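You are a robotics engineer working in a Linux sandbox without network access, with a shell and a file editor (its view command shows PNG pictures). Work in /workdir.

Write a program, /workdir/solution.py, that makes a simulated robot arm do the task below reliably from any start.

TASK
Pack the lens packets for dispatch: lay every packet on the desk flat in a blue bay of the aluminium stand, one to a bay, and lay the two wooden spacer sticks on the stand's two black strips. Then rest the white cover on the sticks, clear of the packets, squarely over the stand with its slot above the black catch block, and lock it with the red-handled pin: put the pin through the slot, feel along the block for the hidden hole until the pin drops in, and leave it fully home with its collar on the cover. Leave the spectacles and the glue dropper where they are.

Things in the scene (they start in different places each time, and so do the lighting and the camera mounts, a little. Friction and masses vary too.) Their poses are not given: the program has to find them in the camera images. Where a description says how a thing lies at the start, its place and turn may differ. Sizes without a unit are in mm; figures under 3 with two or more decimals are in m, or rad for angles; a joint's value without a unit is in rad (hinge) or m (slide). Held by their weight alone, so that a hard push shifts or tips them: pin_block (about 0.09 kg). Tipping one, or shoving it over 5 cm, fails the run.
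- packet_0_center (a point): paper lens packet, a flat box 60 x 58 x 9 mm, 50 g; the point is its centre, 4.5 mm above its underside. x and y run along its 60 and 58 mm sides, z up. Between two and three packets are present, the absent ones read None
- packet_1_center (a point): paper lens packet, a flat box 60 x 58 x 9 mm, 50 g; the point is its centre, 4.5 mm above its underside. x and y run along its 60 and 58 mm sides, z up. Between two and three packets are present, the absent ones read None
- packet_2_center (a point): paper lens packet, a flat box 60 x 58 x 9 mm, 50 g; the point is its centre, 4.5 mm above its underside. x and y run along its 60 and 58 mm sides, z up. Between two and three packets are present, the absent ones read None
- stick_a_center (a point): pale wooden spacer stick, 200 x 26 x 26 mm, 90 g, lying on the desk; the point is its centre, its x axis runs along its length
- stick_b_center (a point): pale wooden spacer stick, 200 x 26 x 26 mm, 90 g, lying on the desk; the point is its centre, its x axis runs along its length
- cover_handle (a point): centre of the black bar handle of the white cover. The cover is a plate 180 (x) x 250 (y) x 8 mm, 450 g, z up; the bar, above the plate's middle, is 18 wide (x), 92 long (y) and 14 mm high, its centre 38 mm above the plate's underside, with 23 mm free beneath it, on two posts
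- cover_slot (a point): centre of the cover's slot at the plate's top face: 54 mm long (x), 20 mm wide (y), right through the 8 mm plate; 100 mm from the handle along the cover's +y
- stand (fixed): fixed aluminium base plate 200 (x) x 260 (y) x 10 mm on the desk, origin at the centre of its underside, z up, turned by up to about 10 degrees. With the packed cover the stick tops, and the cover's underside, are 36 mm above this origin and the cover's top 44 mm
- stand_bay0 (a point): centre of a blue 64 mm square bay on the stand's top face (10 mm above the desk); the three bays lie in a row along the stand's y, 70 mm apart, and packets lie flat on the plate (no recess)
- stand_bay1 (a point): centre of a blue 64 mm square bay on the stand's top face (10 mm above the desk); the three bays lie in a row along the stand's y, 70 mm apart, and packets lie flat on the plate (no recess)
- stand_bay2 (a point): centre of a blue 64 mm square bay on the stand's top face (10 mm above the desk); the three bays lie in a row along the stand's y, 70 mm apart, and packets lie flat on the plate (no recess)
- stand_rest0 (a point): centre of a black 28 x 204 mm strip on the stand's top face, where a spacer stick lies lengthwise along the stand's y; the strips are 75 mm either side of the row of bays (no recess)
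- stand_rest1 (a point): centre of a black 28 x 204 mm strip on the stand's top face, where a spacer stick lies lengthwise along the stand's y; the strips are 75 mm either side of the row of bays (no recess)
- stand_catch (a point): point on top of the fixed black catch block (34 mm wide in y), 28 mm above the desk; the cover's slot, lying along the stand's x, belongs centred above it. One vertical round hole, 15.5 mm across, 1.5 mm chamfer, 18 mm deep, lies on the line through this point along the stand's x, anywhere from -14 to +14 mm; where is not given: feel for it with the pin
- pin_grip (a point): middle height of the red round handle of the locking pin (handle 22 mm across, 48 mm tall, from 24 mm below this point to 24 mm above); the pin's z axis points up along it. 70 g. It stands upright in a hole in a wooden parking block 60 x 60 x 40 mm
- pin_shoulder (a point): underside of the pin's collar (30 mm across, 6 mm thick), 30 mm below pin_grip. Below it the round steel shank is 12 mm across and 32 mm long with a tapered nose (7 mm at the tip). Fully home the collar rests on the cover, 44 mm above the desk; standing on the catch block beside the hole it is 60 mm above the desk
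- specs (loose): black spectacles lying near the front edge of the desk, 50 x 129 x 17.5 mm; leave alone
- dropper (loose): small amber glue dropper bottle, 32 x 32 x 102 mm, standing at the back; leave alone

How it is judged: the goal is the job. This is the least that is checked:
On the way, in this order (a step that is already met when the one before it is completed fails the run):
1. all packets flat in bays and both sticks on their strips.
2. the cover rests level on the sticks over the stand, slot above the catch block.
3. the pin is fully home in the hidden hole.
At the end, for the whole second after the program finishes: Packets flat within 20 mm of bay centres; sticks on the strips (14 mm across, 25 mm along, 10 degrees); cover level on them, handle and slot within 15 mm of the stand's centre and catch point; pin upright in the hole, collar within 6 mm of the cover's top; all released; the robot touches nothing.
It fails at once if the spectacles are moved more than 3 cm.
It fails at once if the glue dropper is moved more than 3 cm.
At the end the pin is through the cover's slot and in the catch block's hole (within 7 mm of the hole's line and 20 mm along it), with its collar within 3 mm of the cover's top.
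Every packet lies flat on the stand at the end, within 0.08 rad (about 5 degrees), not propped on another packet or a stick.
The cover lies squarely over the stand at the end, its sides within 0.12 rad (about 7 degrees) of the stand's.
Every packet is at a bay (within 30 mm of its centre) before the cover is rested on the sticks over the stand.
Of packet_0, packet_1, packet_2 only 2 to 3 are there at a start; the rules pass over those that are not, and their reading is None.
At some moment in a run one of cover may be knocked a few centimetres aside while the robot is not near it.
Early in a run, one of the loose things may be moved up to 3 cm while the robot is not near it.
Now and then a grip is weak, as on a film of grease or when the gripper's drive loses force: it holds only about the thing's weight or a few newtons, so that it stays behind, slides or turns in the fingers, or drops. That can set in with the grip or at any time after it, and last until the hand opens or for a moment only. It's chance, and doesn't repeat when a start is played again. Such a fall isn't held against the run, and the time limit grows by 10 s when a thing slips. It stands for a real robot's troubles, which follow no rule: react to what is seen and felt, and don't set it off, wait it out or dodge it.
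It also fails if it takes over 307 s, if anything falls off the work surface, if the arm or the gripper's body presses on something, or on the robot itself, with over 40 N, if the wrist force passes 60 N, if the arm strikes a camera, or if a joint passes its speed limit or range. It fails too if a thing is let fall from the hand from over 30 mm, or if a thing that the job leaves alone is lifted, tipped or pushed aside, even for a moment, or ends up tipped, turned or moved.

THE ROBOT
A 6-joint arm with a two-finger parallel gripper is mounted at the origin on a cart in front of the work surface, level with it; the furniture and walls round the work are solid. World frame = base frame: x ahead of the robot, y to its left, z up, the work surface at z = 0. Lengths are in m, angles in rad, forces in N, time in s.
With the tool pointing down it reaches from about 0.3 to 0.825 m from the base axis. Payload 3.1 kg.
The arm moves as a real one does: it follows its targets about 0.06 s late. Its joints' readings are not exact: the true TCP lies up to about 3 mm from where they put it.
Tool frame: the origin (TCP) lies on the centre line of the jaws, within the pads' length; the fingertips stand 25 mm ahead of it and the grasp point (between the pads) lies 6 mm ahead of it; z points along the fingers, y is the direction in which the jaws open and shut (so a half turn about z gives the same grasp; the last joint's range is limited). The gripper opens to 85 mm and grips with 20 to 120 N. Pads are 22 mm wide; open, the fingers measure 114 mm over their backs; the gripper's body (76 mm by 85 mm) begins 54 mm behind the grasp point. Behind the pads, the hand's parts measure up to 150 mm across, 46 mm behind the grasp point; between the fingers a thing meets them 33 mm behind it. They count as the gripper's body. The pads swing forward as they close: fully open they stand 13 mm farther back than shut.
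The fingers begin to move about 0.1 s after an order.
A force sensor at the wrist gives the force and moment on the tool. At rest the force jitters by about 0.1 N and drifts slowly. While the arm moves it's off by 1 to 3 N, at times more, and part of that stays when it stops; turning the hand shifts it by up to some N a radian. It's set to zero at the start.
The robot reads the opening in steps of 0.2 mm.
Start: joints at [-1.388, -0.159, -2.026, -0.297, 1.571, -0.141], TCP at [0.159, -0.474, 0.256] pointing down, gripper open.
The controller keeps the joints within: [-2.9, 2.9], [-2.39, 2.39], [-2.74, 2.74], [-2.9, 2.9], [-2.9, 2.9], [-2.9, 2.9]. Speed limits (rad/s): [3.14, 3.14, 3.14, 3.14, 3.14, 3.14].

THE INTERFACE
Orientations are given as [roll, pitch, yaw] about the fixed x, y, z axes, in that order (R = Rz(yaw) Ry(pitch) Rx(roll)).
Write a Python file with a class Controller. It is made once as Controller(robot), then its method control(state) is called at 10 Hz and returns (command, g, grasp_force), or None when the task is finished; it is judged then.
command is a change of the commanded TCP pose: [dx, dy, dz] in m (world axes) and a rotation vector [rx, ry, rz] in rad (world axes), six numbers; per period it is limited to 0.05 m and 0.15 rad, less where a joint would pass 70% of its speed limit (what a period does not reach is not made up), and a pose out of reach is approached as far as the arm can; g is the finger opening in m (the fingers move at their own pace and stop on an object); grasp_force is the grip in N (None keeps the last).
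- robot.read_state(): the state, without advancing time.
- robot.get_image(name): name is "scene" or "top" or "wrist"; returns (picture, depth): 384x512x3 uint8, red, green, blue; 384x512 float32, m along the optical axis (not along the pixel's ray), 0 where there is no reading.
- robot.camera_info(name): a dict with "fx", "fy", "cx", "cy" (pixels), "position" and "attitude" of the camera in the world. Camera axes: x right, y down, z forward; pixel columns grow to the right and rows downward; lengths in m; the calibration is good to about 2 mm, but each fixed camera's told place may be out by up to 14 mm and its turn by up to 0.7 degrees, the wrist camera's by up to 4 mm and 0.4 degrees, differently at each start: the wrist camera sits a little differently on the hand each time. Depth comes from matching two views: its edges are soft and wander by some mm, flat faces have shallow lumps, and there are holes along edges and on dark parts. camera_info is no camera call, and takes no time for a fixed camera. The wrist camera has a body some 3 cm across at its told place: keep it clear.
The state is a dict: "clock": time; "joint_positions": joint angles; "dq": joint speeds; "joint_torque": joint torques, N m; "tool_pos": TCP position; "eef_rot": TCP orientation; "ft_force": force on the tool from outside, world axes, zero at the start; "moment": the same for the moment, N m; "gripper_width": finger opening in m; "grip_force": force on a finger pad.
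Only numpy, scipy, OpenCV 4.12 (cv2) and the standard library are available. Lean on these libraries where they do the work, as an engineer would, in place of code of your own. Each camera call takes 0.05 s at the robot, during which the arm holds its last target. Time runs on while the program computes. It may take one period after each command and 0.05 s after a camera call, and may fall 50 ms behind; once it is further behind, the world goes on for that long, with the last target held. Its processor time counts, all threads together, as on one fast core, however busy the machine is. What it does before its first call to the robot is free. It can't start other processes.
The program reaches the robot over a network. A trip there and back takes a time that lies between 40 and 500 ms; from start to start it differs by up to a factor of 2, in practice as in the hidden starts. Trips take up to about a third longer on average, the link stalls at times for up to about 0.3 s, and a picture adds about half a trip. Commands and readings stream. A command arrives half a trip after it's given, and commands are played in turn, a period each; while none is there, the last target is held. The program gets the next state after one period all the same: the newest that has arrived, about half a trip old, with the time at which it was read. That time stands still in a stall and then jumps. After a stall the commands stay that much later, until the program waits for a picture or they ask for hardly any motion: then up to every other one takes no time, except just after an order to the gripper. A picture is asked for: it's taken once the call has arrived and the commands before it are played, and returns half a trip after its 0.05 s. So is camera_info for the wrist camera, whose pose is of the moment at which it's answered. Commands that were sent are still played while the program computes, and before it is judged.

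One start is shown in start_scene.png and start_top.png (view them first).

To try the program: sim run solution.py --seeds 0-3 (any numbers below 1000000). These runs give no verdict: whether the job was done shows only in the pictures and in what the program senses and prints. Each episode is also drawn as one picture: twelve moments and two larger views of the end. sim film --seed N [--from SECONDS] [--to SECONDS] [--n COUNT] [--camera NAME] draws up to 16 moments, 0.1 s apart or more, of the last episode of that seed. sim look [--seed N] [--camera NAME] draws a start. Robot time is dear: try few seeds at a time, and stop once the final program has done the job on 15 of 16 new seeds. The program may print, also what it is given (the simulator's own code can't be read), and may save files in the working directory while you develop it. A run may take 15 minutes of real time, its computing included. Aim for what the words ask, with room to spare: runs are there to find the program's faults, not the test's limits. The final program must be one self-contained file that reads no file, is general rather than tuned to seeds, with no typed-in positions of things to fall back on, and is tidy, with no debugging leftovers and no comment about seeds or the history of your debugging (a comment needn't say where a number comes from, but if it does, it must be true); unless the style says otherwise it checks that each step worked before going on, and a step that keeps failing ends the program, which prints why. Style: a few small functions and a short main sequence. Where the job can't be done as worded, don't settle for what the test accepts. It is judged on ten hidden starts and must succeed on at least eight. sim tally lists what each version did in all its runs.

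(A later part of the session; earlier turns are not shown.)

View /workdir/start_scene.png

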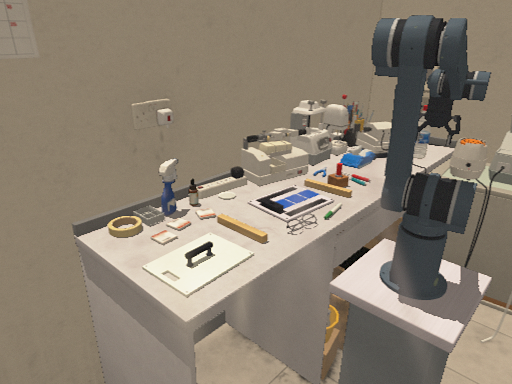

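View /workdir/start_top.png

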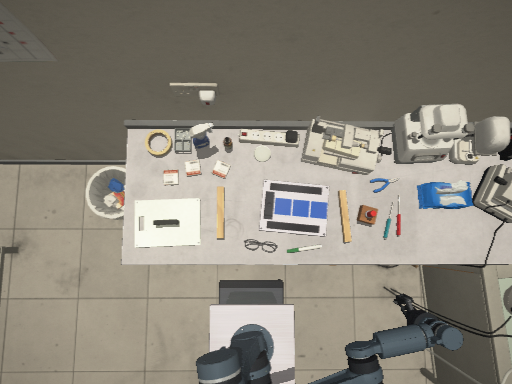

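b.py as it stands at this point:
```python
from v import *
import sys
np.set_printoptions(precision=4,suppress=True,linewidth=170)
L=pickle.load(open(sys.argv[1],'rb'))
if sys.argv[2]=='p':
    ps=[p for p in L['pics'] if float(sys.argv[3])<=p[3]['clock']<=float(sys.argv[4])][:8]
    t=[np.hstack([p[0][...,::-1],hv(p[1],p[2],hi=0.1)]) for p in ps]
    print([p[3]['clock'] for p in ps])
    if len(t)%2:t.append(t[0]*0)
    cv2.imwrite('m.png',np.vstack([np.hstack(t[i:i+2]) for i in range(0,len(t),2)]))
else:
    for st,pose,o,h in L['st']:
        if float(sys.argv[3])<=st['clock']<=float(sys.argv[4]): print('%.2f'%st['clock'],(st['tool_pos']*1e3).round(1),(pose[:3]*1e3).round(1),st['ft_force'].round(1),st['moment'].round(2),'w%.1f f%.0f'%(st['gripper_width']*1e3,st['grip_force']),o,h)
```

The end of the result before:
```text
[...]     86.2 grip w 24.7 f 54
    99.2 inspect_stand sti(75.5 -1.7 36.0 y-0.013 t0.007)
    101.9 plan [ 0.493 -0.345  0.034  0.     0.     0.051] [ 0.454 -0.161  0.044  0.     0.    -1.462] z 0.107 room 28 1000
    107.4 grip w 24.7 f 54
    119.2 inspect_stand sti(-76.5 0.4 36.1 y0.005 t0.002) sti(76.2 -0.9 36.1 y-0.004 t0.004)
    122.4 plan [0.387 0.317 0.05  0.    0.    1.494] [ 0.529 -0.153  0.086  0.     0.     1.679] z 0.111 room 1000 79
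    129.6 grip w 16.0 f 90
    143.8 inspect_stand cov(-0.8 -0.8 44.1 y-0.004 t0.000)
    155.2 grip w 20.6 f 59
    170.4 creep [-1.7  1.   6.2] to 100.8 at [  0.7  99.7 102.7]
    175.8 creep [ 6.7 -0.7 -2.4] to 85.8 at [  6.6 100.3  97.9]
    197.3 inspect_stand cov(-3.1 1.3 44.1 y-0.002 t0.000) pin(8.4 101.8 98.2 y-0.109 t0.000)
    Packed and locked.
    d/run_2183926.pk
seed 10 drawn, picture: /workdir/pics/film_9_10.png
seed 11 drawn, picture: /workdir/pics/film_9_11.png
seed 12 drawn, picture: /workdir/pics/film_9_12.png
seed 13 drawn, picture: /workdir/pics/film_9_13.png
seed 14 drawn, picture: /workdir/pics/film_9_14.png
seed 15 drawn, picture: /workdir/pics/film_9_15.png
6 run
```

```bash
cd /workdir; python3 b.py d/run_2180515.pk s 136 177 | awk 'NR%5==0' | cut -c1-95; echo; python3 b.py d/run_2181016.pk s 62 96 | awk 'NR%5==0'| cut -c1-110; echo;  python3 b.py d/run_2183926.pk s 174 195 | awk 'NR%5==0'| cut -c1-95
```

```bash
cd /workdir; python3 b.py d/run_2180763.pk s 139.2 141.2;echo; python3 b.py d/run_2180763.pk s 101.6 103.3; echo; python3 b.py d/run_2180763.pk s 151 179 | awk 'NR%5==0'| cut -c1-95
```

```text
136.45 [567.  -28.6 104.2] [566.2 -28.4 104.6] [-0.3  0.2  5.9] [ 0.02  0.15 -0.01] w20.6 f59 0
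136.96 [568.6 -28.9 104.2] [572.2 -29.3 105.8] [-0.7  0.2  6.8] [ 0.09  0.34 -0.02] w20.6 f60 0
137.45 [570.5 -29.3 104.2] [572.2 -29.3 105.8] [-0.8  0.3  6.1] [ 0.06  0.31 -0.  ] w20.6 f60 0
137.94 [570.5 -29.3 104.2] [572.2 -29.3 105.8] [-0.8  0.2  6.2] [0.05 0.29 0.01] w20.6 f60 0.0 
138.45 [570.5 -29.3 104.2] [572.2 -29.3 105.8] [-0.8  0.3  6.2] [0.06 0.29 0.01] w20.6 f60 0.0 
138.94 [570.5 -29.3 104.2] [572.2 -29.3 105.8] [-0.7  0.2  6.1] [ 0.04  0.3  -0.01] w20.6 f60 0
139.45 [570.5 -29.3 104.2] [570.5 -29.3 103. ] [-0.6  0.   6.2] [ 0.06  0.29 -0.  ] w20.6 f60 0
139.96 [570.9 -29.3 104.2] [570.5 -29.3 104.5] [-1.4  0.5  9.6] [0.08 0.45 0.01] w20.6 f60 0.0 
140.44 [574.  -29.9 104.3] [578.1 -30.2 105.8] [-0.   0.4  1.5] [0.03 0.08 0.  ] w20.6 f59 0.0 
140.95 [579.5 -30.1 106.5] [578.1 -30.2 104.9] [ 0.3  0.  -0.5] [ 0.01  0.01 -0.  ] w20.6 f59 0
141.46 [579.7 -30.2 106.3] [578.1 -30.2 104.8] [ 0.4  0.3 -0.4] [-0.   -0.02  0.01] w20.6 f59 0
141.95 [580.1 -30.2 106.7] [578.1 -30.2 104.8] [ 0.6  0.3 -0.5] [ 0.    0.01 -0.01] w20.6 f59 0
142.45 [580.2 -30.2 106.8] [578.1 -30.2 104.8] [ 0.5  0.2 -0.6] [0.01 0.01 0.02] w20.6 f59 0.0 
142.95 [580.2 -30.2 106.8] [578.1 -30.2 104.8] [ 0.4  0.2 -0.5] [0.01 0.   0.01] w20.6 f59 0.0 
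143.45 [580.2 -30.2 106.8] [578.1 -30.2 104.8] [ 0.4  0.  -0.4] [0.01 0.01 0.  ] w20.6 f59 0.0 
143.95 [580.2 -30.2 106.8] [578.1 -30.2 104.8] [ 0.5 -0.1 -0.5] [ 0.02  0.   -0.01] w20.6 f59 0
144.45 [580.2 -30.2 106.8] [578.1 -30.2 104.8] [ 0.5 -0.1 -0.4] [ 0.02  0.01 -0.01] w20.6 f59 0
144.93 [580.2 -30.2 106.8] [578.1 -30.2 104.8] [ 0.5 -0.  -0.3] [0.01 0.01 0.01] w20.6 f59 0.0 
145.46 [580.2 -30.2 106.8] [578.1 -30.2 104.8] [ 0.4 -0.1 -0.5] [0.01 0.   0.01] w20.6 f59 0.0 
145.94 [580.2 -30.2 106.8] [578.1 -30.2 104.8] [ 0.4 -0.1 -0.4] [ 0.01  0.   -0.  ] w20.6 f59 0
146.45 [580.2 -30.2 106.8] [578.1 -30.2 104.8] [ 0.3 -0.1 -0.5] [ 0.01 -0.01 -0.02] w20.6 f59 0
146.95 [580.2 -30.2 106.8] [578.1 -30.2 104.8] [ 0.4 -0.1 -0.6] [ 0.01  0.01 -0.01] w20.6 f59 0
147.45 [580.2 -30.2 106.8] [578.1 -30.2 104.8] [ 0.2  0.  -0.5] [ 0.02 -0.01  0.01] w20.6 f59 0
147.95 [580.2 -30.2 106.8] [578.1 -30.2 104.8] [ 0.4  0.1 -0.6] [0.01 0.01 0.01] w20.6 f59 0.0 
148.46 [580.2 -30.2 106.8] [578.1 -30.2 104.8] [ 0.5  0.1 -0.4] [ 0.01 -0.01  0.  ] w20.6 f59 0
148.95 [580.2 -30.2 106.8] [578.1 -30.2 104.8] [ 0.4  0.2 -0.5] [ 0.02 -0.    0.  ] w20.6 f59 0
149.45 [580.2 -30.2 106.8] [578.1 -30.2 104.8] [ 0.3 -0.1 -0.4] [0.01 0.   0.01] w20.6 f59 0.0 
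149.96 [580.2 -30.2 106.8] [578.1 -30.2 104.8] [ 0.3  0.  -0.5] [ 0.01  0.   -0.  ] w20.6 f59 0
150.46 [580.2 -30.2 106.8] [578.1 -30.2 104.8] [ 0.3 -0.  -0.6] [ 0.01  0.01 -0.01] w20.6 f59 0
150.96 [580.2 -30.2 106.8] [578.1 -30.2 104.8] [ 0.3  0.1 -0.6] [ 0.01 -0.   -0.01] w20.6 f59 0
151.46 [580.2 -30.2 106.8] [578.1 -30.2 104.8] [ 0.3  0.1 -0.4] [ 0.01  0.01 -0.  ] w20.6 f59 0
151.95 [580.2 -30.2 106.8] [578.1 -30.2 104.8] [ 0.3  0.  -0.4] [ 0.01 -0.    0.  ] w20.6 f59 0
152.46 [580.2 -30.2 106.8] [578.1 -30.2 104.8] [ 0.3 -0.  -0.5] [ 0.02 -0.   -0.  ] w20.6 f59 0
152.93 [580.2 -30.2 106.8] [578.1 -30.2 104.8] [ 0.3  0.1 -0.6] [ 0.02 -0.    0.  ] w20.6 f59 0
153.46 [580.2 -30.2 106.8] [578.1 -30.2 104.8] [ 0.3  0.  -0.5] [ 0.01  0.01 -0.  ] w20.6 f59 0
153.84 [580.2 -30.2 106.8] [578.1 -30.2 104.8] [ 0.2  0.1 -0.6] [ 0.02 -0.    0.  ] w20.6 f59 0
154.46 [580.2 -30.2 106.8] [578.1 -30.2 104.8] [ 0.3  0.1 -0.4] [0.02 0.01 0.01] w20.6 f59 0.0 
154.95 [580.2 -30.2 106.8] [578.1 -30.2 104.8] [ 0.2 -0.2 -0.4] [0.01 0.01 0.01] w20.6 f59 0.0 
155.34 [580.2 -30.2 106.8] [578.1 -30.2 104.8] [ 0.3 -0.1 -0.6] [-0.01  0.   -0.  ] w20.6 f59 0
155.96 [580.2 -30.2 106.8] [578.1 -30.2 104.8] [ 0.3 -0.1 -0.6] [ 0. -0.  0.] w20.6 f59 0.0 Tru
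156.46 [580.2 -30.2 106.8] [578.1 -30.2 104.8] [ 0.4 -0.1 -0.5] [ 0.02  0.01 -0.  ] w20.6 f59 0
156.95 [580.2 -30.2 106.8] [578.1 -30.2 104.8] [ 0.4 -0.2 -0.6] [ 0.01 -0.   -0.01] w20.6 f59 0
157.45 [580.2 -30.2 106.8] [578.1 -30.2 104.8] [ 0.3 -0.1 -0.7] [ 0.01 -0.   -0.01] w20.6 f59 0
157.95 [580.2 -30.2 106.8] [578.1 -30.2 104.8] [ 0.1  0.1 -0.6] [0.02 0.01 0.  ] w20.6 f59 0.0 
158.46 [580.2 -30.2 106.8] [578.1 -30.2 104.8] [ 0.2 -0.  -0.6] [ 0.01  0.   -0.  ] w20.6 f59 0
158.96 [580.2 -30.2 106.8] [578.1 -30.2 104.8] [ 0.3 -0.3 -0.6] [0.02 0.01 0.  ] w20.6 f59 0.0 
159.46 [580.2 -30.2 106.8] [578.1 -30.2 104.8] [ 0.3 -0.2 -0.7] [ 0.03  0.01 -0.01] w20.6 f59 0
159.95 [580.2 -30.2 106.8] [578.1 -30.2 104.8] [ 0.4 -0.1 -0.6] [ 0.02  0.01 -0.01] w20.6 f59 0
160.45 [580.2 -30.2 106.8] [578.1 -30.2 104.8] [ 0.2 -0.1 -0.4] [ 0.01 -0.   -0.01] w20.6 f59 0
160.96 [580.2 -30.2 106.8] [578.1 -30.2 104.8] [ 0.3 -0.2 -0.4] [ 0.01  0.   -0.01] w20.6 f59 0
161.45 [580.2 -30.2 106.8] [578.1 -30.2 104.8] [ 0.4 -0.2 -0.6] [ 0.01 -0.    0.  ] w20.6 f59 0
161.96 [580.2 -30.2 106.8] [578.1 -30.2 104.8] [ 0.4 -0.2 -0.6] [0.01 0.01 0.  ] w20.6 f59 0.0 
162.46 [580.2 -30.2 106.8] [578.1 -30.2 104.8] [ 0.4 -0.1 -0.7] [-0.   -0.01  0.  ] w20.6 f59 0
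162.80 [580.2 -30.2 106.8] [578.1 -30.2 104.8] [ 0.4 -0.1 -0.4] [ 0.02 -0.01  0.  ] w20.6 f59 0
163.45 [580.2 -30.2 106.8] [578.1 -30.2 104.8] [ 0.3  0.  -0.6] [ 0.01 -0.01  0.  ] w20.6 f59 0
163.95 [580.2 -30.2 106.8] [578.1 -30.2 104.8] [ 0.4 -0.1 -0.6] [ 0.01  0.   -0.  ] w20.6 f59 0
164.45 [580.2 -30.2 106.8] [578.1 -30.2 104.8] [ 0.3  0.  -0.5] [-0.01 -0.01 -0.  ] w20.6 f59 0
164.95 [580.2 -30.2 106.8] [578.1 -30.2 104.8] [ 0.4 -0.  -0.5] [ 0.01  0.   -0.01] w20.6 f59 0
165.45 [580.2 -30.2 106.8] [578.1 -30.2 104.8] [ 0.4 -0.  -0.5] [ 0.02 -0.01  0.  ] w20.6 f59 0
165.95 [580.2 -30.2 106.8] [578.1 -30.2 104.8] [ 0.5 -0.1 -0.5] [ 0. -0. -0.] w20.6 f59 0.0 Tru
166.44 [580.2 -30.2 106.8] [578.1 -30.2 104.8] [ 0.4 -0.1 -0.5] [ 0.    0.01 -0.01] w20.6 f59 0
166.93 [580.2 -30.2 106.8] [578.1 -30.2 104.8] [ 0.4 -0.1 -0.6] [0.02 0.   0.01] w20.6 f59 0.0 
167.44 [580.2 -30.2 106.8] [578.1 -30.2 104.8] [ 0.6  0.1 -0.4] [ 0.01 -0.    0.01] w20.6 f59 0
167.95 [580.2 -30.2 106.8] [578.1 -30.2 104.8] [ 0.6  0.  -0.5] [0.   0.02 0.  ] w20.6 f59 0.0 
168.46 [580.2 -30.2 106.8] [578.1 -30.2 104.8] [ 0.5 -0.1 -0.5] [ 0.02 -0.   -0.  ] w20.6 f59 0
168.95 [580.2 -30.2 106.8] [578.1 -30.2 104.8] [ 0.5 -0.  -0.5] [0.   0.01 0.01] w20.6 f59 0.0 
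169.44 [580.2 -30.2 106.8] [578.1 -30.2 104.8] [ 0.6 -0.2 -0.5] [ 0.01 -0.   -0.  ] w20.6 f59 0
169.95 [580.2 -30.2 106.8] [578.1 -30.2 104.8] [ 0.5 -0.1 -0.5] [0.03 0.01 0.01] w20.6 f59 0.0 
170.45 [580.2 -30.2 106.8] [578.1 -30.2 104.8] [ 0.6 -0.1 -0.4] [ 0.01  0.01 -0.  ] w20.6 f59 0
170.96 [580.2 -30.2 106.8] [560.3 -27.6 105.8] [ 0.7 -0.1 -0.5] [ 0.01 -0.01 -0.  ] w20.6 f59 0
171.46 [562.4 -27.2 107.3] [560.3 -27.6 105.8] [ 0.5 -0.1 -0.4] [ 0.01  0.02 -0.  ] w20.6 f59 0
171.96 [562.2 -27.2 107.4] [560.3 -27.6 105.8] [ 0.4 -0.1 -0.2] [ 0.02 -0.    0.  ] w20.6 f59 0
172.44 [562.1 -27.2 107.4] [560.3 -27.6 105.8] [ 0.5 -0.2 -0.2] [ 0.01 -0.   -0.  ] w20.6 f59 0
172.96 [562.1 -27.9 107.4] [560.3 -27.6 105.8] [ 0.7  0.  -0.3] [ 0.01 -0.01  0.01] w20.6 f59 0
173.46 [562.1 -27.9 107.4] [560.3 -27.6 105.8] [ 0.6  0.  -0.5] [ 0.02 -0.   -0.01] w20.6 f59 0
173.96 [562.4 -28.  107.7] [562.1 -27.9 106.2] [ 0.7 -0.2 -0.5] [0.02 0.   0.  ] w20.6 f59 0.0 
174.41 [562.4 -27.9 107.7] [562.1 -27.9 106.2] [ 0.7 -0.  -0.5] [ 0.02  0.02 -0.02] w20.6 f59 0
174.96 [562.3 -27.9 105.8] [562.1 -27.9 104.6] [ 0.4 -0.  -0.1] [ 0.01 -0.01 -0.01] w20.6 f59 0
175.46 [562.3 -27.9 104.2] [562.1 -27.9 103. ] [ 0.1 -0.   1. ] [ 0.02  0.05 -0.01] w20.6 f59 0
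175.96 [562.8 -28.  104. ] [562.1 -27.9 104.4] [-0.3  0.3  6.2] [ 0.06  0.22 -0.  ] w20.6 f59 0
176.45 [559.2 -27.5 103. ] [554.4 -26.7 105.8] [ 0.7  0.2 -0.5] [-0.01 -0.01 -0.01] w20.6 f59 0
176.95 [554.1 -26.4 105.2] [554.4 -26.7 105.2] [ 0.3  0.1 -0.5] [ 0.02  0.01 -0.01] w20.6 f59 0

62.58 [588.6 203.4 298. ] [586.8 205.1 224.5] [ 1.1 -0.8  0.8] [0.01 0.01 0.04] w48.6 f0 0.042 False
63.09 [589.9 203.8 153.6] [586.8 205.1  62.3] [ 0.4 -1.9 -0.6] [0.01 0.03 0.05] w42.0 f0 0.042 False
63.59 [589.4 203.5  43.5] [586.8 205.1  41.8] [ 1.9 -0.9 -0.3] [ 0.01 -0.04  0.04] w42.0 f0 0.042 False
64.08 [587.1 205.   41.8] [586.8 205.1  40.6] [ 1.2 -0.9  0. ] [0.   0.01 0.06] w42.0 f0 0.042 False
64.37 [587.3 205.1  41.5] [586.8 205.1  40.3] [ 1.  -0.5  0.2] [-0.    0.02  0.04] w42.0 f0 0.042 False
65.09 [586.8 205.   39.6] [586.8 205.1  38.4] [ 1.2 -0.8  0.4] [0.   0.   0.03] w42.0 f0 0.042 False
65.59 [586.9 205.   38.3] [586.8 205.1  37.1] [ 1.1 -1.2  0.3] [-0.01  0.02  0.06] w42.0 f0 0.042 False
66.08 [586.9 205.   36.5] [586.8 205.1  35.3] [ 1.4 -0.9  0.3] [ 0.   -0.01  0.05] w42.0 f0 0.042 False
66.58 [587. 205.  35.] [586.8 205.1  33.8] [ 1.3 -0.7  0.1] [ 0.02 -0.    0.04] w42.0 f0 0.042 False
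67.08 [587.  205.1  34. ] [586.8 205.1  33.8] [ 1.2 -0.6  0. ] [-0.    0.01  0.05] w42.0 f0 0.0 False
67.59 [587.2 205.2  34.3] [586.8 205.1  33.8] [ 1.3 -1.   0.7] [-0.02  0.04  0.05] w24.7 f54 0.0 False
68.08 [587.1 205.2  34.2] [586.8 205.1  33.8] [ 1.2 -0.7  0.1] [ 0.01 -0.01  0.03] w26.1 f2 0.0 False
68.59 [586.8 205.1  33.8] [586.8 205.1  33.8] [ 1.3 -0.8  0.2] [-0.01 -0.04  0.03] w26.1 f2 0.0 False
69.07 [586.8 205.1  33.8] [586.8 205.1  33.8] [ 1.5 -0.9  0.1] [-0.02 -0.05  0.03] w26.1 f2 0.042 False
69.59 [586.8 205.1  33.8] [586.8 205.1  33.8] [ 1.2 -0.7  0.2] [0.   0.   0.05] w42.0 f0 0.0 False
70.08 [587.  205.1  34.1] [586.8 205.1  33.8] [ 1.6 -0.8  1.5] [ 0.02 -0.04  0.04] w24.7 f54 0.0 False
70.58 [584.6 204.5  38.2] [586.8 205.1  87.3] [ 1.2 -0.5 -2.9] [-0.    0.06  0.05] w25.6 f14 0.0 True
71.08 [585.1 204.8  84.2] [587.4 205.1  87.3] [ 1.2 -1.  -1.3] [0.02 0.   0.05] w24.7 f55 0.0 True
71.59 [587.1 205.3  86.7] [589.  205.1  87.3] [ 1.  -0.7 -0.8] [ 0.02 -0.01  0.03] w24.7 f56 0.0 True
72.08 [589.1 205.7  88.8] [591.1 205.1  87.3] [ 0.7 -0.7 -0.3] [ 0.   -0.    0.01] w24.7 f56 0.0 True
72.58 [591.7 206.3  91.2] [593.1 205.1  87.3] [-0.  -0.6 -1.1] [-0.    0.01 -0.02] w24.7 f56 0.0 True
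73.08 [593.3 206.6  91.1] [594.3 205.1  87.3] [ 0.5  0.2 -0.9] [-0.02  0.01 -0.01] w24.7 f56 0.0 True
73.59 [594.3 206.9  91. ] [594.5 194.2  87.3] [ 0.1  0.6 -0.6] [ 0.01  0.02 -0.02] w24.7 f56 0.0 True
74.08 [594.5 173.3  85. ] [594.5  87.9  87.3] [ 0.5  1.3 -0.3] [ 0.06 -0.01  0.01] w24.7 f56 0.0 True
74.58 [595.   44.   86.4] [594.5 -53.6  87.3] [ 1.   0.5 -1.4] [ 0.   -0.01 -0.01] w24.7 f56 0.0 True
75.08 [592.3 -91.8  88.9] [ 594.5 -117.7   87.3] [ 0.4  0.6 -1.1] [ 0.01 -0.    0.  ] w24.7 f56 0.0 True
75.59 [ 595.5 -119.5   79.5] [ 594.5 -117.7   59.5] [-0.1  0.   0.4] [-0.   -0.02 -0.01] w24.7 f56 0.0 True
76.09 [ 594.8 -118.8   59.5] [ 594.5 -117.7   59.5] [ 0.2  0.4 -0.9] [-0.   -0.01  0.01] w24.7 f56 0.0 True
76.56 [ 594.9 -117.8   59.5] [ 594.5 -117.7   57.9] [ 0.4  0.4 -0.8] [ 0.    0.01 -0.  ] w24.7 f56 0.0 True
77.09 [ 594.7 -117.7   58. ] [ 594.5 -117.7   56.8] [ 0.2  0.6 -0.7] [ 0.    0.   -0.02] w24.7 f56 0.0 True
77.59 [ 594.7 -117.7   56.3] [ 594.5 -117.7   55.1] [ 0.2  0.6 -1.1] [-0.01  0.01 -0.01] w24.7 f56 0.0 True
78.08 [ 594.8 -117.8   55.2] [ 594.5 -117.7   54. ] [ 0.2  0.4 -0.7] [ 0. -0.  0.] w24.7 f56 0.0 True
78.58 [ 594.6 -117.7   53.2] [ 594.5 -117.7   52. ] [ 0.4  0.5 -0.9] [ 0.    0.01 -0.01] w24.7 f56 0.0 True
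79.08 [ 594.7 -117.7   51.8] [ 594.5 -117.7   50.6] [ 0.1  0.4 -0.9] [ 0.01  0.01 -0.  ] w24.7 f56 0.0 True
79.59 [ 594.7 -117.7   50.6] [ 594.5 -117.7   49.4] [ 0.3  0.2 -0.1] [0.04 0.   0.02] w24.7 f56 0.0 True
80.07 [ 595.1 -117.2   49.4] [ 594.5 -117.7   48.2] [0.2 1.  1.9] [ 0.41 -0.01  0.  ] w24.7 f56 0.0 True
80.58 [ 595.2 -117.3   48.6] [ 594.5 -117.7   47.4] [-0.5  1.   4.3] [ 0.69 -0.01  0.03] w24.7 f56 0.0 True
81.08 [ 595.3 -117.4   48.1] [ 594.5 -117.7   46.9] [-0.5  0.6  6.1] [0.82 0.05 0.06] w24.7 f56 0.0 True
81.59 [ 595.5 -117.5   47.8] [ 594.5 -117.7   46.6] [-0.5  0.5  6.6] [0.86 0.08 0.06] w24.7 f56 0.0 True
82.09 [ 595.5 -117.5   47.7] [ 594.5 -117.7   46.5] [-0.5  0.7  6.7] [0.88 0.06 0.04] w24.7 f56 0.0 True
82.58 [ 595.5 -117.5   47.7] [ 594.5 -117.7   46.5] [-0.5  0.4  7. ] [0.88 0.07 0.05] w24.7 f56 0.0 True
83.08 [ 595.5 -117.5   47.7] [ 594.5 -117.7   46.5] [-0.4  0.6  7. ] [0.89 0.07 0.05] w24.7 f56 0.0 True
83.58 [ 595.5 -117.5   47.7] [ 594.5 -117.7   46.5] [-0.5  0.5  7.1] [0.89 0.06 0.05] w24.7 f56 0.0 True
84.08 [ 595.5 -117.5   47.7] [ 594.5 -117.7   46.5] [-0.6  0.6  7. ] [0.89 0.06 0.06] w24.7 f56 0.0 True
84.59 [ 595.5 -117.5   47.7] [ 594.5 -117.7   46.5] [-0.4  0.5  7.1] [0.89 0.07 0.04] w24.7 f56 0.0 True
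85.09 [ 595.5 -117.5   47.7] [ 594.5 -117.7   46.5] [-0.5  0.5  7. ] [0.88 0.07 0.04] w24.7 f56 0.0 True
85.59 [ 595.5 -117.5   47.7] [ 594.5 -117.7   46.5] [-0.5  0.6  7.1] [0.89 0.06 0.07] w24.7 f56 0.0 True
86.08 [ 595.5 -117.5   47.7] [ 594.5 -117.7   46.5] [-0.4  0.4  7.1] [0.9  0.06 0.06] w24.7 f56 0.0 True
86.58 [ 595.5 -117.5   47.7] [ 594.5 -117.7   46.5] [-0.4  0.6  6.9] [0.88 0.06 0.05] w24.7 f56 0.0 True
87.09 [ 595.5 -117.5   47.7] [ 594.5 -117.7   46.5] [-0.6  0.4  6.8] [0.89 0.07 0.05] w24.7 f56 0.0 True
87.59 [ 595.5 -117.5   47.7] [ 594.5 -117.7   46.5] [-0.5  0.6  6.9] [0.88 0.05 0.05] w24.7 f56 0.0 True
88.09 [ 595.5 -117.5   47.7] [ 594.5 -117.7   46.5] [-0.3  0.5  7. ] [0.88 0.07 0.07] w24.7 f56 0.0 True
88.58 [ 595.5 -117.5   47.7] [ 594.5 -117.7   46.5] [-0.6  0.6  7.2] [0.91 0.07 0.06] w24.7 f56 0.0 True
89.08 [ 595.5 -117.5   47.7] [ 594.5 -117.7   46.5] [-0.4  0.5  6.9] [0.89 0.07 0.07] w24.7 f56 0.0 True
89.59 [ 595.5 -117.5   47.7] [ 594.5 -117.7   46.5] [-0.5  0.6  6.9] [0.89 0.07 0.05] w24.7 f56 0.0 True
90.09 [ 595.5 -117.5   47.7] [ 594.5 -117.7   46.5] [-0.4  0.5  6.9] [0.87 0.07 0.05] w24.7 f56 0.0 True
90.59 [ 595.5 -117.5   47.7] [ 594.5 -117.7   46.5] [-0.4  0.6  6.9] [0.88 0.07 0.06] w24.7 f56 0.0 True
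91.08 [ 595.5 -117.5   47.7] [ 594.5 -117.7   46.5] [-0.4  0.5  6.9] [0.88 0.07 0.04] w24.7 f56 0.0 True
91.58 [ 595.5 -117.5   47.7] [ 594.5 -117.7   46.5] [-0.4  0.5  6.9] [0.86 0.08 0.05] w24.7 f56 0.0 True
92.08 [ 595.5 -117.5   47.7] [ 594.5 -117.7   46.5] [-0.5  0.5  6.9] [0.88 0.07 0.05] w24.7 f56 0.0 True
92.58 [ 595.5 -117.5   47.7] [ 594.5 -117.7   46.5] [-0.5  0.5  7.1] [0.89 0.07 0.04] w24.7 f56 0.0 True
93.09 [ 595.5 -117.5   47.7] [ 594.5 -117.7   46.5] [-0.6  0.6  6.9] [0.88 0.06 0.04] w24.7 f56 0.0 True
93.58 [ 595.5 -117.5   47.7] [ 594.5 -117.7   46.5] [-0.4  0.6  6.9] [0.89 0.06 0.06] w24.7 f56 0.0 True
94.09 [ 595.5 -117.5   47.7] [ 594.5 -117.7   46.5] [-0.4  0.7  6.9] [0.87 0.07 0.04] w24.7 f56 0.0 True
94.57 [ 595.5 -117.5   47.7] [ 594.5 -117.7   46.5] [-0.4  0.6  6.8] [0.88 0.06 0.06] w24.7 f56 0.0 True
95.08 [ 593.8 -117.7   45.4] [ 594.5 -117.7   46.5] [ 0.   0.5 -0.5] [ 0.01  0.01 -0.01] w36.8 f0 0.042 False
95.59 [ 591.2 -116.7   51.4] [ 594.5 -117.7  155.2] [ 0.3  0.7 -1.2] [ 0.01 -0.02  0.  ] w42.0 f0 0.042 False

174.48 [524.4 -52.3 101.2] [524.  -52.6 100. ] [2.  0.1 2.7] [ 0.07 -0.71  0.01] w20.6 f59 0.0 
174.99 [524.6 -52.3 100.2] [524.  -52.6  99. ] [ 4.4 -0.   5. ] [ 0.   -1.22  0.  ] w20.6 f59 0
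175.48 [524.5 -52.2  99.2] [524.  -52.6  99.6] [ 8.5 -0.5  1. ] [-0.09 -2.22  0.02] w20.6 f59 0
175.99 [524.5 -52.2  99.1] [525.  -52.7 100.1] [ 8.1 -0.3  1. ] [-0.07 -2.13 -0.  ] w20.6 f59 0
176.48 [524.5 -52.2  99.1] [525.  -52.7 100.1] [ 8.  -0.3  1. ] [-0.06 -2.12  0.01] w20.6 f59 0
176.99 [524.5 -52.2  99.1] [525.  -52.7 100.1] [ 7.9 -0.3  0.9] [-0.07 -2.13  0.01] w20.6 f59 0
177.48 [524.5 -52.2  99.1] [525.  -52.7 100.1] [ 8.  -0.2  0.9] [-0.07 -2.12  0.03] w20.6 f59 0
177.98 [524.5 -52.2  99.1] [525.  -52.7 100.1] [ 8.  -0.4  1.1] [-0.08 -2.13 -0.  ] w20.6 f59 0
178.47 [524.5 -52.2  99.1] [524.5 -52.2  97.9] [ 7.9 -0.3  1.1] [-0.08 -2.13  0.01] w20.6 f59 0
178.96 [524.5 -52.3  98.4] [524.5 -52.2  97.2] [ 9.7 -0.8  2. ] [-0.22 -2.57  0.01] w20.6 f59 0
179.47 [524.7 -52.3  97.4] [524.5 -52.2  96.2] [ 8.9 -0.5  2.5] [-0.14 -2.3  -0.  ] w20.6 f59 0
179.99 [524.9 -52.3  96.7] [524.5 -52.2  95.5] [ 8.2 -0.4  2.3] [-0.1  -2.16  0.01] w20.6 f59 0
180.49 [525.  -52.3  96.2] [524.5 -52.2  95. ] [ 7.5 -0.3  2.2] [-0.06 -2.04  0.01] w20.6 f59 0
180.97 [525.1 -52.3  95.7] [524.5 -52.2  94.5] [ 7.2 -0.4  2.1] [-0.05 -1.94  0.02] w20.6 f59 0
181.48 [525.1 -52.3  95.3] [524.5 -52.2  94.1] [ 6.9 -0.2  1.9] [-0.04 -1.86  0.01] w20.6 f59 0
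181.98 [525.2 -52.3  94.9] [524.5 -52.2  93.7] [ 6.5 -0.2  2. ] [-0.03 -1.78  0.03] w20.6 f59 0
182.47 [525.2 -52.3  94.6] [524.5 -52.2  93.4] [ 5.9 -0.1  1.9] [-0.03 -1.73  0.03] w20.6 f59 0
182.98 [525.3 -52.3  94.4] [524.5 -52.2  93.2] [5.8 0.1 1.8] [-0.03 -1.64  0.04] w20.6 f59 0.0 
183.48 [525.3 -52.3  94.1] [524.5 -52.2  92.9] [ 5.6 -0.   1.4] [-0.03 -1.59  0.03] w20.6 f59 0
183.99 [525.2 -52.3  93.8] [524.5 -52.2  92.6] [ 6.5 -0.1  1.7] [-0.08 -1.74  0.03] w20.6 f59 0
184.48 [525.2 -52.3  93.5] [524.5 -52.2  92.3] [ 6.5 -0.3  1.7] [-0.06 -1.73  0.01] w20.6 f59 0
184.99 [525.2 -52.3  93.2] [524.5 -52.2  92. ] [ 6.4 -0.3  1.8] [-0.05 -1.76  0.01] w20.6 f59 0
185.47 [525.3 -52.3  93. ] [524.5 -52.2  91.8] [ 6.5 -0.3  2.1] [-0.05 -1.75  0.02] w20.6 f59 0
185.99 [525.3 -52.2  92.8] [524.5 -52.2  91.6] [ 6.5 -0.5  1.9] [-0.04 -1.76 -0.01] w20.6 f59 0
186.49 [525.3 -52.2  92.5] [524.5 -52.2  91.3] [ 6.5 -0.4  1.8] [-0.04 -1.78  0.01] w20.6 f59 0
186.97 [525.3 -52.2  92.3] [524.5 -52.2  91.1] [ 6.3 -0.2  1.9] [-0.04 -1.75  0.04] w20.6 f59 0
187.49 [525.3 -52.2  92. ] [524.5 -52.2  90.8] [ 6.4 -0.2  1.8] [-0.04 -1.78  0.02] w20.6 f59 0
187.99 [525.3 -52.2  91.8] [524.5 -52.2  90.6] [ 6.4 -0.3  1.8] [-0.04 -1.78  0.01] w20.6 f59 0
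188.47 [525.3 -52.2  91.6] [524.5 -52.2  90.4] [ 6.6 -0.4  1.7] [-0.03 -1.76  0.01] w20.6 f59 0
188.99 [525.3 -52.2  91.4] [524.5 -52.2  90.2] [ 6.5 -0.2  1.8] [-0.03 -1.77 -0.01] w20.6 f59 0
189.48 [525.3 -52.2  91.2] [524.5 -52.2  90. ] [ 6.5 -0.6  1.9] [-0.02 -1.78  0.01] w20.6 f59 0
189.99 [525.3 -52.2  91. ] [524.5 -52.2  89.8] [ 6.4 -0.7  1.8] [-0.05 -1.77  0.  ] w20.6 f59 0
190.49 [525.3 -52.2  90.8] [524.5 -52.2  89.6] [ 6.5 -0.6  2. ] [-0.02 -1.79  0.02] w20.6 f59 0
190.98 [525.3 -52.2  90.6] [524.5 -52.2  89.4] [ 6.6 -0.5  1.8] [-0.03 -1.77 -0.01] w20.6 f59 0
191.48 [525.3 -52.2  90.5] [524.5 -52.2  89.3] [ 6.7 -0.6  2. ] [-0.04 -1.78  0.01] w20.6 f59 0
191.99 [525.3 -52.2  90.3] [524.5 -52.2  89.1] [ 6.6 -0.5  1.9] [-0.04 -1.79  0.01] w20.6 f59 0
192.47 [525.3 -52.2  90.1] [524.5 -52.2  88.9] [ 6.8 -0.6  2.1] [-0.02 -1.79 -0.01] w20.6 f59 0
192.97 [525.3 -52.2  90. ] [524.5 -52.2  88.8] [ 6.8 -0.4  2.1] [-0.03 -1.77  0.01] w20.6 f59 0
193.48 [525.3 -52.2  89.8] [524.5 -52.2  88.6] [ 6.9 -0.4  2.1] [-0.03 -1.78  0.01] w20.6 f59 0
193.97 [525.3 -52.2  89.7] [524.5 -52.2  88.5] [ 6.9 -0.4  1.9] [-0.04 -1.77  0.01] w20.6 f59 0
194.48 [525.3 -52.2  89.5] [524.5 -52.2  88.3] [ 7.  -0.4  1.9] [-0.04 -1.76 -0.01] w20.6 f59 0
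194.99 [524.3 -52.3  88.4] [524.5 -52.2  88.3] [-1.  -0.1  0.6] [0.   0.03 0.  ] w25.2 f0 0.04
```

```text
139.27 [ 494.7 -458.4   84.4] [ 494.7 -458.5   83.6] [ 0.2 -1.2  0.1] [0.03 0.03 0.04] w40.1 f0 0.04 False
139.38 [ 494.6 -458.4   83.8] [ 494.7 -458.5   83.6] [ 0.2 -0.8  0.3] [0.02 0.03 0.03] w40.1 f0 0.0 False
139.48 [ 494.6 -458.4   83.4] [ 494.7 -458.5   83.6] [ 0.1 -0.9  0. ] [0.02 0.02 0.02] w40.1 f0 0.0 False
139.58 [ 494.6 -458.4   83.5] [ 494.7 -458.5   83.6] [ 0.2 -1.   0.3] [0.02 0.01 0.02] w40.1 f0 0.0 False
139.68 [ 494.6 -458.4   83.5] [ 494.7 -458.5   83.6] [ 0.  -1.   0.3] [0.01 0.01 0.03] w28.0 f0 0.0 False
139.78 [ 494.8 -458.4   83.7] [ 494.7 -458.5   83.6] [ 0.3 -0.8  1.9] [-0.04 -0.06  0.03] w20.4 f59 0.0 False
139.88 [ 494.9 -458.4   83.7] [ 494.7 -458.5   83.6] [ 0.3 -0.9  1.1] [0.04 0.03 0.03] w20.4 f59 0.0 False
139.97 [ 494.9 -458.4   83.7] [ 494.7 -458.5   86.3] [ 0.3 -1.   1.4] [-0.01  0.01  0.03] w20.4 f59 0.0 True
140.08 [ 494.8 -458.4   83.6] [ 494.7 -458.5   93.6] [ 0.2 -1.2  0.2] [ 0.   -0.01  0.04] w21.7 f8 0.0 True
140.18 [ 494.8 -458.4   83.6] [ 494.7 -458.5  103.6] [ 0.2 -1.2  0.3] [ 0.01 -0.01  0.03] w21.7 f8 0.0 True
140.28 [ 493.5 -457.3   83.6] [ 494.7 -458.5  113.6] [ 0.4 -0.7 -0.9] [ 0.   -0.01  0.04] w21.7 f6 0.0 True
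140.38 [ 492.2 -455.9   89.8] [ 494.7 -458.5  120.9] [ 0.4 -0.9 -1.6] [0.01 0.01 0.04] w20.6 f59 0.0 True
140.48 [ 493.  -456.9  102.6] [ 494.7 -458.5  123.6] [ 0.1 -0.7 -0.4] [-0.    0.01  0.03] w20.6 f59 0.0 True
140.57 [ 494.  -457.8  113.2] [ 494.7 -458.5  123.6] [ 0.3 -1.1  0.2] [ 0.03 -0.01  0.03] w20.6 f59 0.0 True
140.66 [ 494.3 -458.3  120.6] [ 494.7 -458.5  123.6] [ 0.2 -0.7  0.4] [0.03 0.02 0.02] w20.6 f59 0.0 True
140.78 [ 494.3 -458.3  123.2] [ 494.7 -458.5  128.9] [ 0.5 -1.  -0.1] [0.   0.01 0.04] w20.6 f59 0.0 True
140.88 [ 494.2 -458.2  122.9] [ 494.7 -458.5  144.2] [ 0.1 -1.  -0.5] [0.   0.01 0.02] w20.6 f59 0.0 True
140.97 [ 493.9 -457.9  123.4] [ 494.7 -458.5  167.7] [ 0.  -0.4 -1.6] [0.05 0.02 0.03] w20.6 f59 0.0 True
141.08 [ 493.6 -457.6  132. ] [ 494.7 -458.5  196.5] [-0.  -0.9 -3.1] [0.04 0.05 0.05] w20.6 f59 0.0 True
141.18 [ 494.  -458.   151.2] [ 494.7 -458.5  227.1] [-0.1 -0.6 -1.5] [0.05 0.01 0.04] w20.6 f59 0.0 True

101.68 [468.6 382.8  49.8] [468.6 382.5  49.8] [ 0.2 -0.1  0.2] [ 0.01  0.   -0.01] w40.1 f0 0.0 False
101.78 [468.6 382.8  49.8] [468.6 382.5  49.8] [ 0.  -0.1  0.2] [0.01 0.01 0.  ] w40.1 f0 0.0 False
101.88 [468.6 382.8  49.8] [468.6 382.5  49.8] [ 0.1 -0.  -0. ] [ 0.03  0.02 -0.01] w32.9 f0 0.0 False
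101.98 [469.5 381.7  50.1] [468.6 382.5  49.8] [ 2.8 -1.5  0.9] [-0.21 -0.66 -0.01] w18.0 f2 0.0 False
102.08 [469.7 381.8  50.4] [468.6 382.5  49.8] [ 0.1 -0.1  3.7] [-0.04 -0.01 -0.01] w16.0 f90 0.0 False
102.18 [469.7 381.8  50.4] [468.6 382.5  49.8] [-0.1  0.1  3.6] [-0.04  0.01  0.  ] w16.0 f90 0.0 False
102.28 [469.7 381.8  50.4] [468.6 382.5  55.6] [-0.1  0.3  3.7] [-0.    0.01  0.  ] w16.0 f90 0.0 True
102.38 [469.7 381.8  50.3] [468.6 382.5  70.9] [0.8 0.8 3.4] [ 0.1  -0.11 -0.03] w16.6 f64 0.0 True
102.47 [469.7 381.8  50.3] [468.6 382.5  89.8] [1.1 1.2 2.4] [ 0.16 -0.2  -0.  ] w16.6 f61 0.0 True
102.58 [467.1 380.1  50.9] [468.6 382.5 105.1] [ 0.   0.2 -6.5] [ 0.07 -0.1   0.02] w16.6 f59 0.0 True
102.68 [465.6 379.2  63.9] [468.6 382.5 110.9] [ 0.1 -0.1 -2.4] [0.05 0.   0.  ] w16.6 f38 0.0 True
102.78 [465.2 378.8  81.8] [473.7 382.5 110.9] [0.7 0.  0.9] [ 0.01  0.01 -0.  ] w7.7 f0 0.0 True
102.88 [466.2 379.5  98.2] [473.7 382.5 110.9] [ 0.6 -0.   1.6] [-0.    0.01 -0.02] w0.0 f0 0.016 False
102.98 [466.8 380.3 105.1] [473.7 382.5 110.9] [-0.8 -0.6  0.6] [-0.02  0.06  0.  ] w0.0 f0 0.016 False
103.08 [471.  383.  110.1] [473.7 382.5 110.9] [0.7 1.  0.7] [ 0.06 -0.03  0.  ] w0.0 f0 0.016 False
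103.17 [472.7 382.6 111.2] [473.7 382.5 110.9] [-0.  -0.1 -0.1] [-0.    0.01  0.01] w5.9 f0 0.016 False
103.28 [473.1 382.5 111.4] [473.7 382.5 116.6] [ 0.2  0.4 -0.1] [0.02 0.01 0.  ] w16.0 f0 0.016 False

151.37 [545.9   8.1 103.4] [545.8   8.  102.2] [-0.1 -0.9  0.5] [0.02 0.06 0.02] w20.6 f59 0.0 
151.92 [546.2   8.1 102.1] [545.8   8.  100.9] [ 2.1 -0.9  1.4] [ 0.   -0.45  0.03] w20.6 f59 0
152.42 [546.3   8.1 101.3] [545.8   8.  101.8] [ 3.5 -1.1  3.5] [-0.02 -0.85  0.02] w20.6 f59 0
152.92 [546.2   8.1 101.3] [545.8   8.  100.1] [ 4.9 -1.2  4.7] [-0.05 -1.16  0.03] w20.6 f59 0
153.42 [546.1   8.1 101.2] [545.8   8.  100. ] [ 5.8 -1.3  5.8] [-0.05 -1.34  0.02] w20.6 f59 0
153.91 [546.1   8.1 101.2] [545.8   8.  100. ] [ 5.7 -1.4  5.9] [-0.06 -1.35  0.02] w20.6 f59 0
154.39 [546.1   8.1 101.2] [545.8   8.  100. ] [ 5.8 -1.1  6. ] [-0.06 -1.34  0.01] w20.6 f59 0
154.92 [546.1   8.1 101.2] [545.8   8.  100. ] [ 5.7 -1.2  5.8] [-0.06 -1.36  0.04] w20.6 f59 0
155.41 [546.1   8.1 101.2] [545.8   8.  100. ] [ 5.5 -1.4  5.8] [-0.08 -1.33  0.03] w20.6 f59 0
155.92 [546.1   8.1 101.2] [545.8   8.  100. ] [ 5.8 -1.2  5.9] [-0.06 -1.33  0.03] w20.6 f59 0
156.42 [546.1   8.1 101.2] [545.8   8.  100. ] [ 5.7 -1.1  5.9] [-0.06 -1.35  0.01] w20.6 f59 0
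156.92 [546.1   8.1 101.2] [545.8   8.  100. ] [ 5.8 -1.4  5.9] [-0.07 -1.36  0.03] w20.6 f59 0
157.42 [546.1   8.1 101.2] [545.8   8.  100. ] [ 5.5 -1.3  5.8] [-0.07 -1.35  0.03] w20.6 f59 0
157.92 [546.1   8.1 101.2] [545.8   8.  100. ] [ 5.8 -1.3  6. ] [-0.06 -1.35  0.02] w20.6 f59 0
158.42 [546.1   8.1 101.2] [545.8   8.  100. ] [ 5.7 -1.2  5.9] [-0.06 -1.34  0.02] w20.6 f59 0
158.91 [546.1   8.1 101.2] [545.8   8.  100. ] [ 5.6 -1.2  5.9] [-0.06 -1.36  0.  ] w20.6 f59 0
159.42 [546.1   8.1 101.2] [545.8   8.  100. ] [ 5.6 -1.3  6. ] [-0.07 -1.36  0.01] w20.6 f59 0
159.90 [546.1   8.1 101.2] [545.8   8.  100. ] [ 5.7 -1.3  5.9] [-0.06 -1.36  0.02] w20.6 f59 0
160.42 [546.1   8.1 101.2] [545.8   8.  100. ] [ 5.7 -1.3  5.8] [-0.06 -1.36  0.01] w20.6 f59 0
160.92 [546.1   8.1 101.2] [545.8   8.  100. ] [ 5.7 -1.2  5.9] [-0.05 -1.35  0.03] w20.6 f59 0
161.42 [546.1   8.1 101.2] [545.8   8.  100. ] [ 5.7 -1.3  5.9] [-0.08 -1.34  0.02] w20.6 f59 0
161.92 [546.1   8.1 101.2] [545.8   8.  100. ] [ 5.7 -1.2  5.8] [-0.06 -1.34  0.04] w20.6 f59 0
162.42 [546.1   8.1 101.2] [545.8   8.  100. ] [ 5.8 -1.2  5.9] [-0.05 -1.34  0.02] w20.6 f59 0
162.92 [546.1   8.1 101.2] [545.8   8.  100. ] [ 5.7 -1.3  5.9] [-0.06 -1.35  0.03] w20.6 f59 0
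163.42 [546.1   8.1 101.2] [545.8   8.  100. ] [ 5.6 -1.4  6. ] [-0.06 -1.35  0.02] w20.6 f59 0
163.91 [546.1   8.1 101.2] [545.8   8.  100. ] [ 5.6 -1.3  5.8] [-0.06 -1.35  0.02] w20.6 f59 0
164.42 [546.1   8.1 101.2] [545.8   8.  100. ] [ 5.7 -1.2  5.9] [-0.06 -1.35  0.04] w20.6 f59 0
164.92 [546.1   8.1 101.2] [545.8   8.  100. ] [ 5.7 -1.4  5.9] [-0.08 -1.35  0.03] w20.6 f59 0
165.41 [546.1   8.1 101.2] [545.8   8.  100. ] [ 5.7 -1.2  5.9] [-0.06 -1.35  0.01] w20.6 f59 0
165.92 [546.1   8.1 101.2] [545.8   8.  100. ] [ 5.8 -1.3  5.9] [-0.07 -1.34  0.05] w20.6 f59 0
166.42 [546.1   8.1 101.2] [545.8   8.  100. ] [ 5.6 -1.3  5.9] [-0.05 -1.35  0.02] w20.6 f59 0
166.91 [546.1   8.1 101.2] [545.8   8.  100. ] [ 5.7 -1.3  5.8] [-0.06 -1.35  0.03] w20.6 f59 0
167.42 [546.1   8.1 101.2] [545.8   8.  100. ] [ 5.6 -1.3  5.8] [-0.06 -1.36  0.03] w20.6 f59 0
167.92 [546.1   8.1 101.2] [545.8   8.  100. ] [ 5.7 -1.3  6. ] [-0.06 -1.34  0.04] w20.6 f59 0
168.41 [546.1   8.1 101.2] [545.8   8.  100. ] [ 5.6 -1.3  5.9] [-0.05 -1.36  0.03] w20.6 f59 0
168.91 [546.1   8.1 101.2] [545.8   8.  100. ] [ 5.7 -1.3  5.9] [-0.07 -1.34  0.03] w20.6 f59 0
169.42 [546.1   8.1 101.2] [545.8   8.  100. ] [ 5.7 -1.4  5.9] [-0.08 -1.33  0.02] w20.6 f59 0
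169.92 [546.1   8.1 101.2] [545.8   8.  100. ] [ 5.6 -1.5  5.9] [-0.05 -1.36  0.02] w20.6 f59 0
170.42 [546.1   8.1 101.2] [545.8   8.  100. ] [ 5.6 -1.3  5.6] [-0.07 -1.35  0.02] w20.6 f59 0
170.92 [546.1   8.1 101.2] [545.8   8.  100. ] [ 5.7 -1.4  5.8] [-0.07 -1.36  0.03] w20.6 f59 0
171.41 [546.1   8.1 101.2] [545.8   8.  100. ] [ 5.6 -1.2  5.9] [-0.05 -1.36  0.03] w20.6 f59 0
171.92 [545.5   8.1 101.6] [551.8   7.9 105.7] [ 9.1 -0.9  2.3] [-0.03 -2.24  0.  ] w20.6 f59 0
172.40 [549.8   7.4 103.8] [551.8   7.9 105.7] [ 0.5 -1.  -0.4] [0.02 0.01 0.04] w20.6 f59 0.0 
172.91 [551.2   7.9 104.5] [551.8   7.9 103.5] [ 0.2 -0.9 -0.4] [0.02 0.03 0.03] w20.6 f59 0.0 
173.42 [552.5   7.9 103.3] [551.8   7.9 102.1] [ 0.1 -0.8 -0.5] [ 0.03 -0.    0.01] w20.6 f59 0
173.92 [552.9   7.9 102.9] [551.8   7.9 101.7] [-0.1 -0.7 -0.2] [0.01 0.01 0.02] w20.6 f59 0.0 
174.41 [551.9   8.  101. ] [551.8   7.9 100.7] [-0.  -1.  -0.6] [0.03 0.02 0.01] w20.6 f59 0.0 
174.92 [551.8   8.   99.4] [551.8   7.9  98.3] [-0.2 -1.  -0.7] [ 0.03 -0.01  0.02] w20.6 f59 0
175.42 [551.8   8.   97.6] [551.8   7.9  96.4] [ 0.  -0.9 -0.5] [0.03 0.01 0.02] w20.6 f59 0.0 
175.92 [551.8   8.   95.5] [551.8   7.9  94.3] [ 0.1 -0.9 -0.3] [0.02 0.02 0.  ] w20.6 f59 0.0 
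176.42 [551.8   8.   93.3] [551.8   7.9  92.1] [ 0.4 -1.  -0.3] [0.02 0.01 0.04] w20.6 f59 0.0 
176.91 [551.8   8.   91.3] [551.8   7.9  90.1] [ 0.  -0.7 -0.1] [0.   0.01 0.03] w20.6 f59 0.0 
177.41 [551.8   8.1  89.2] [551.8   7.9  88. ] [ 0.2 -0.6 -0.5] [0.03 0.03 0.02] w20.6 f59 0.0 
177.92 [552.3   8.1  87.7] [551.8   7.9  86.5] [-1.6 -1.   3.9] [0.06 0.45 0.04] w20.6 f59 0.0 
178.41 [552.5   8.   87.7] [551.8   7.9  88. ] [-4.5 -0.7  7.4] [0.11 1.06 0.03] w20.6 f60 0.04
178.90 [551.9   8.1  86.9] [551.8   7.9 108.3] [ 0.1 -0.8  0.2] [ 0.03 -0.01  0.03] w40.1 f0 0.
```

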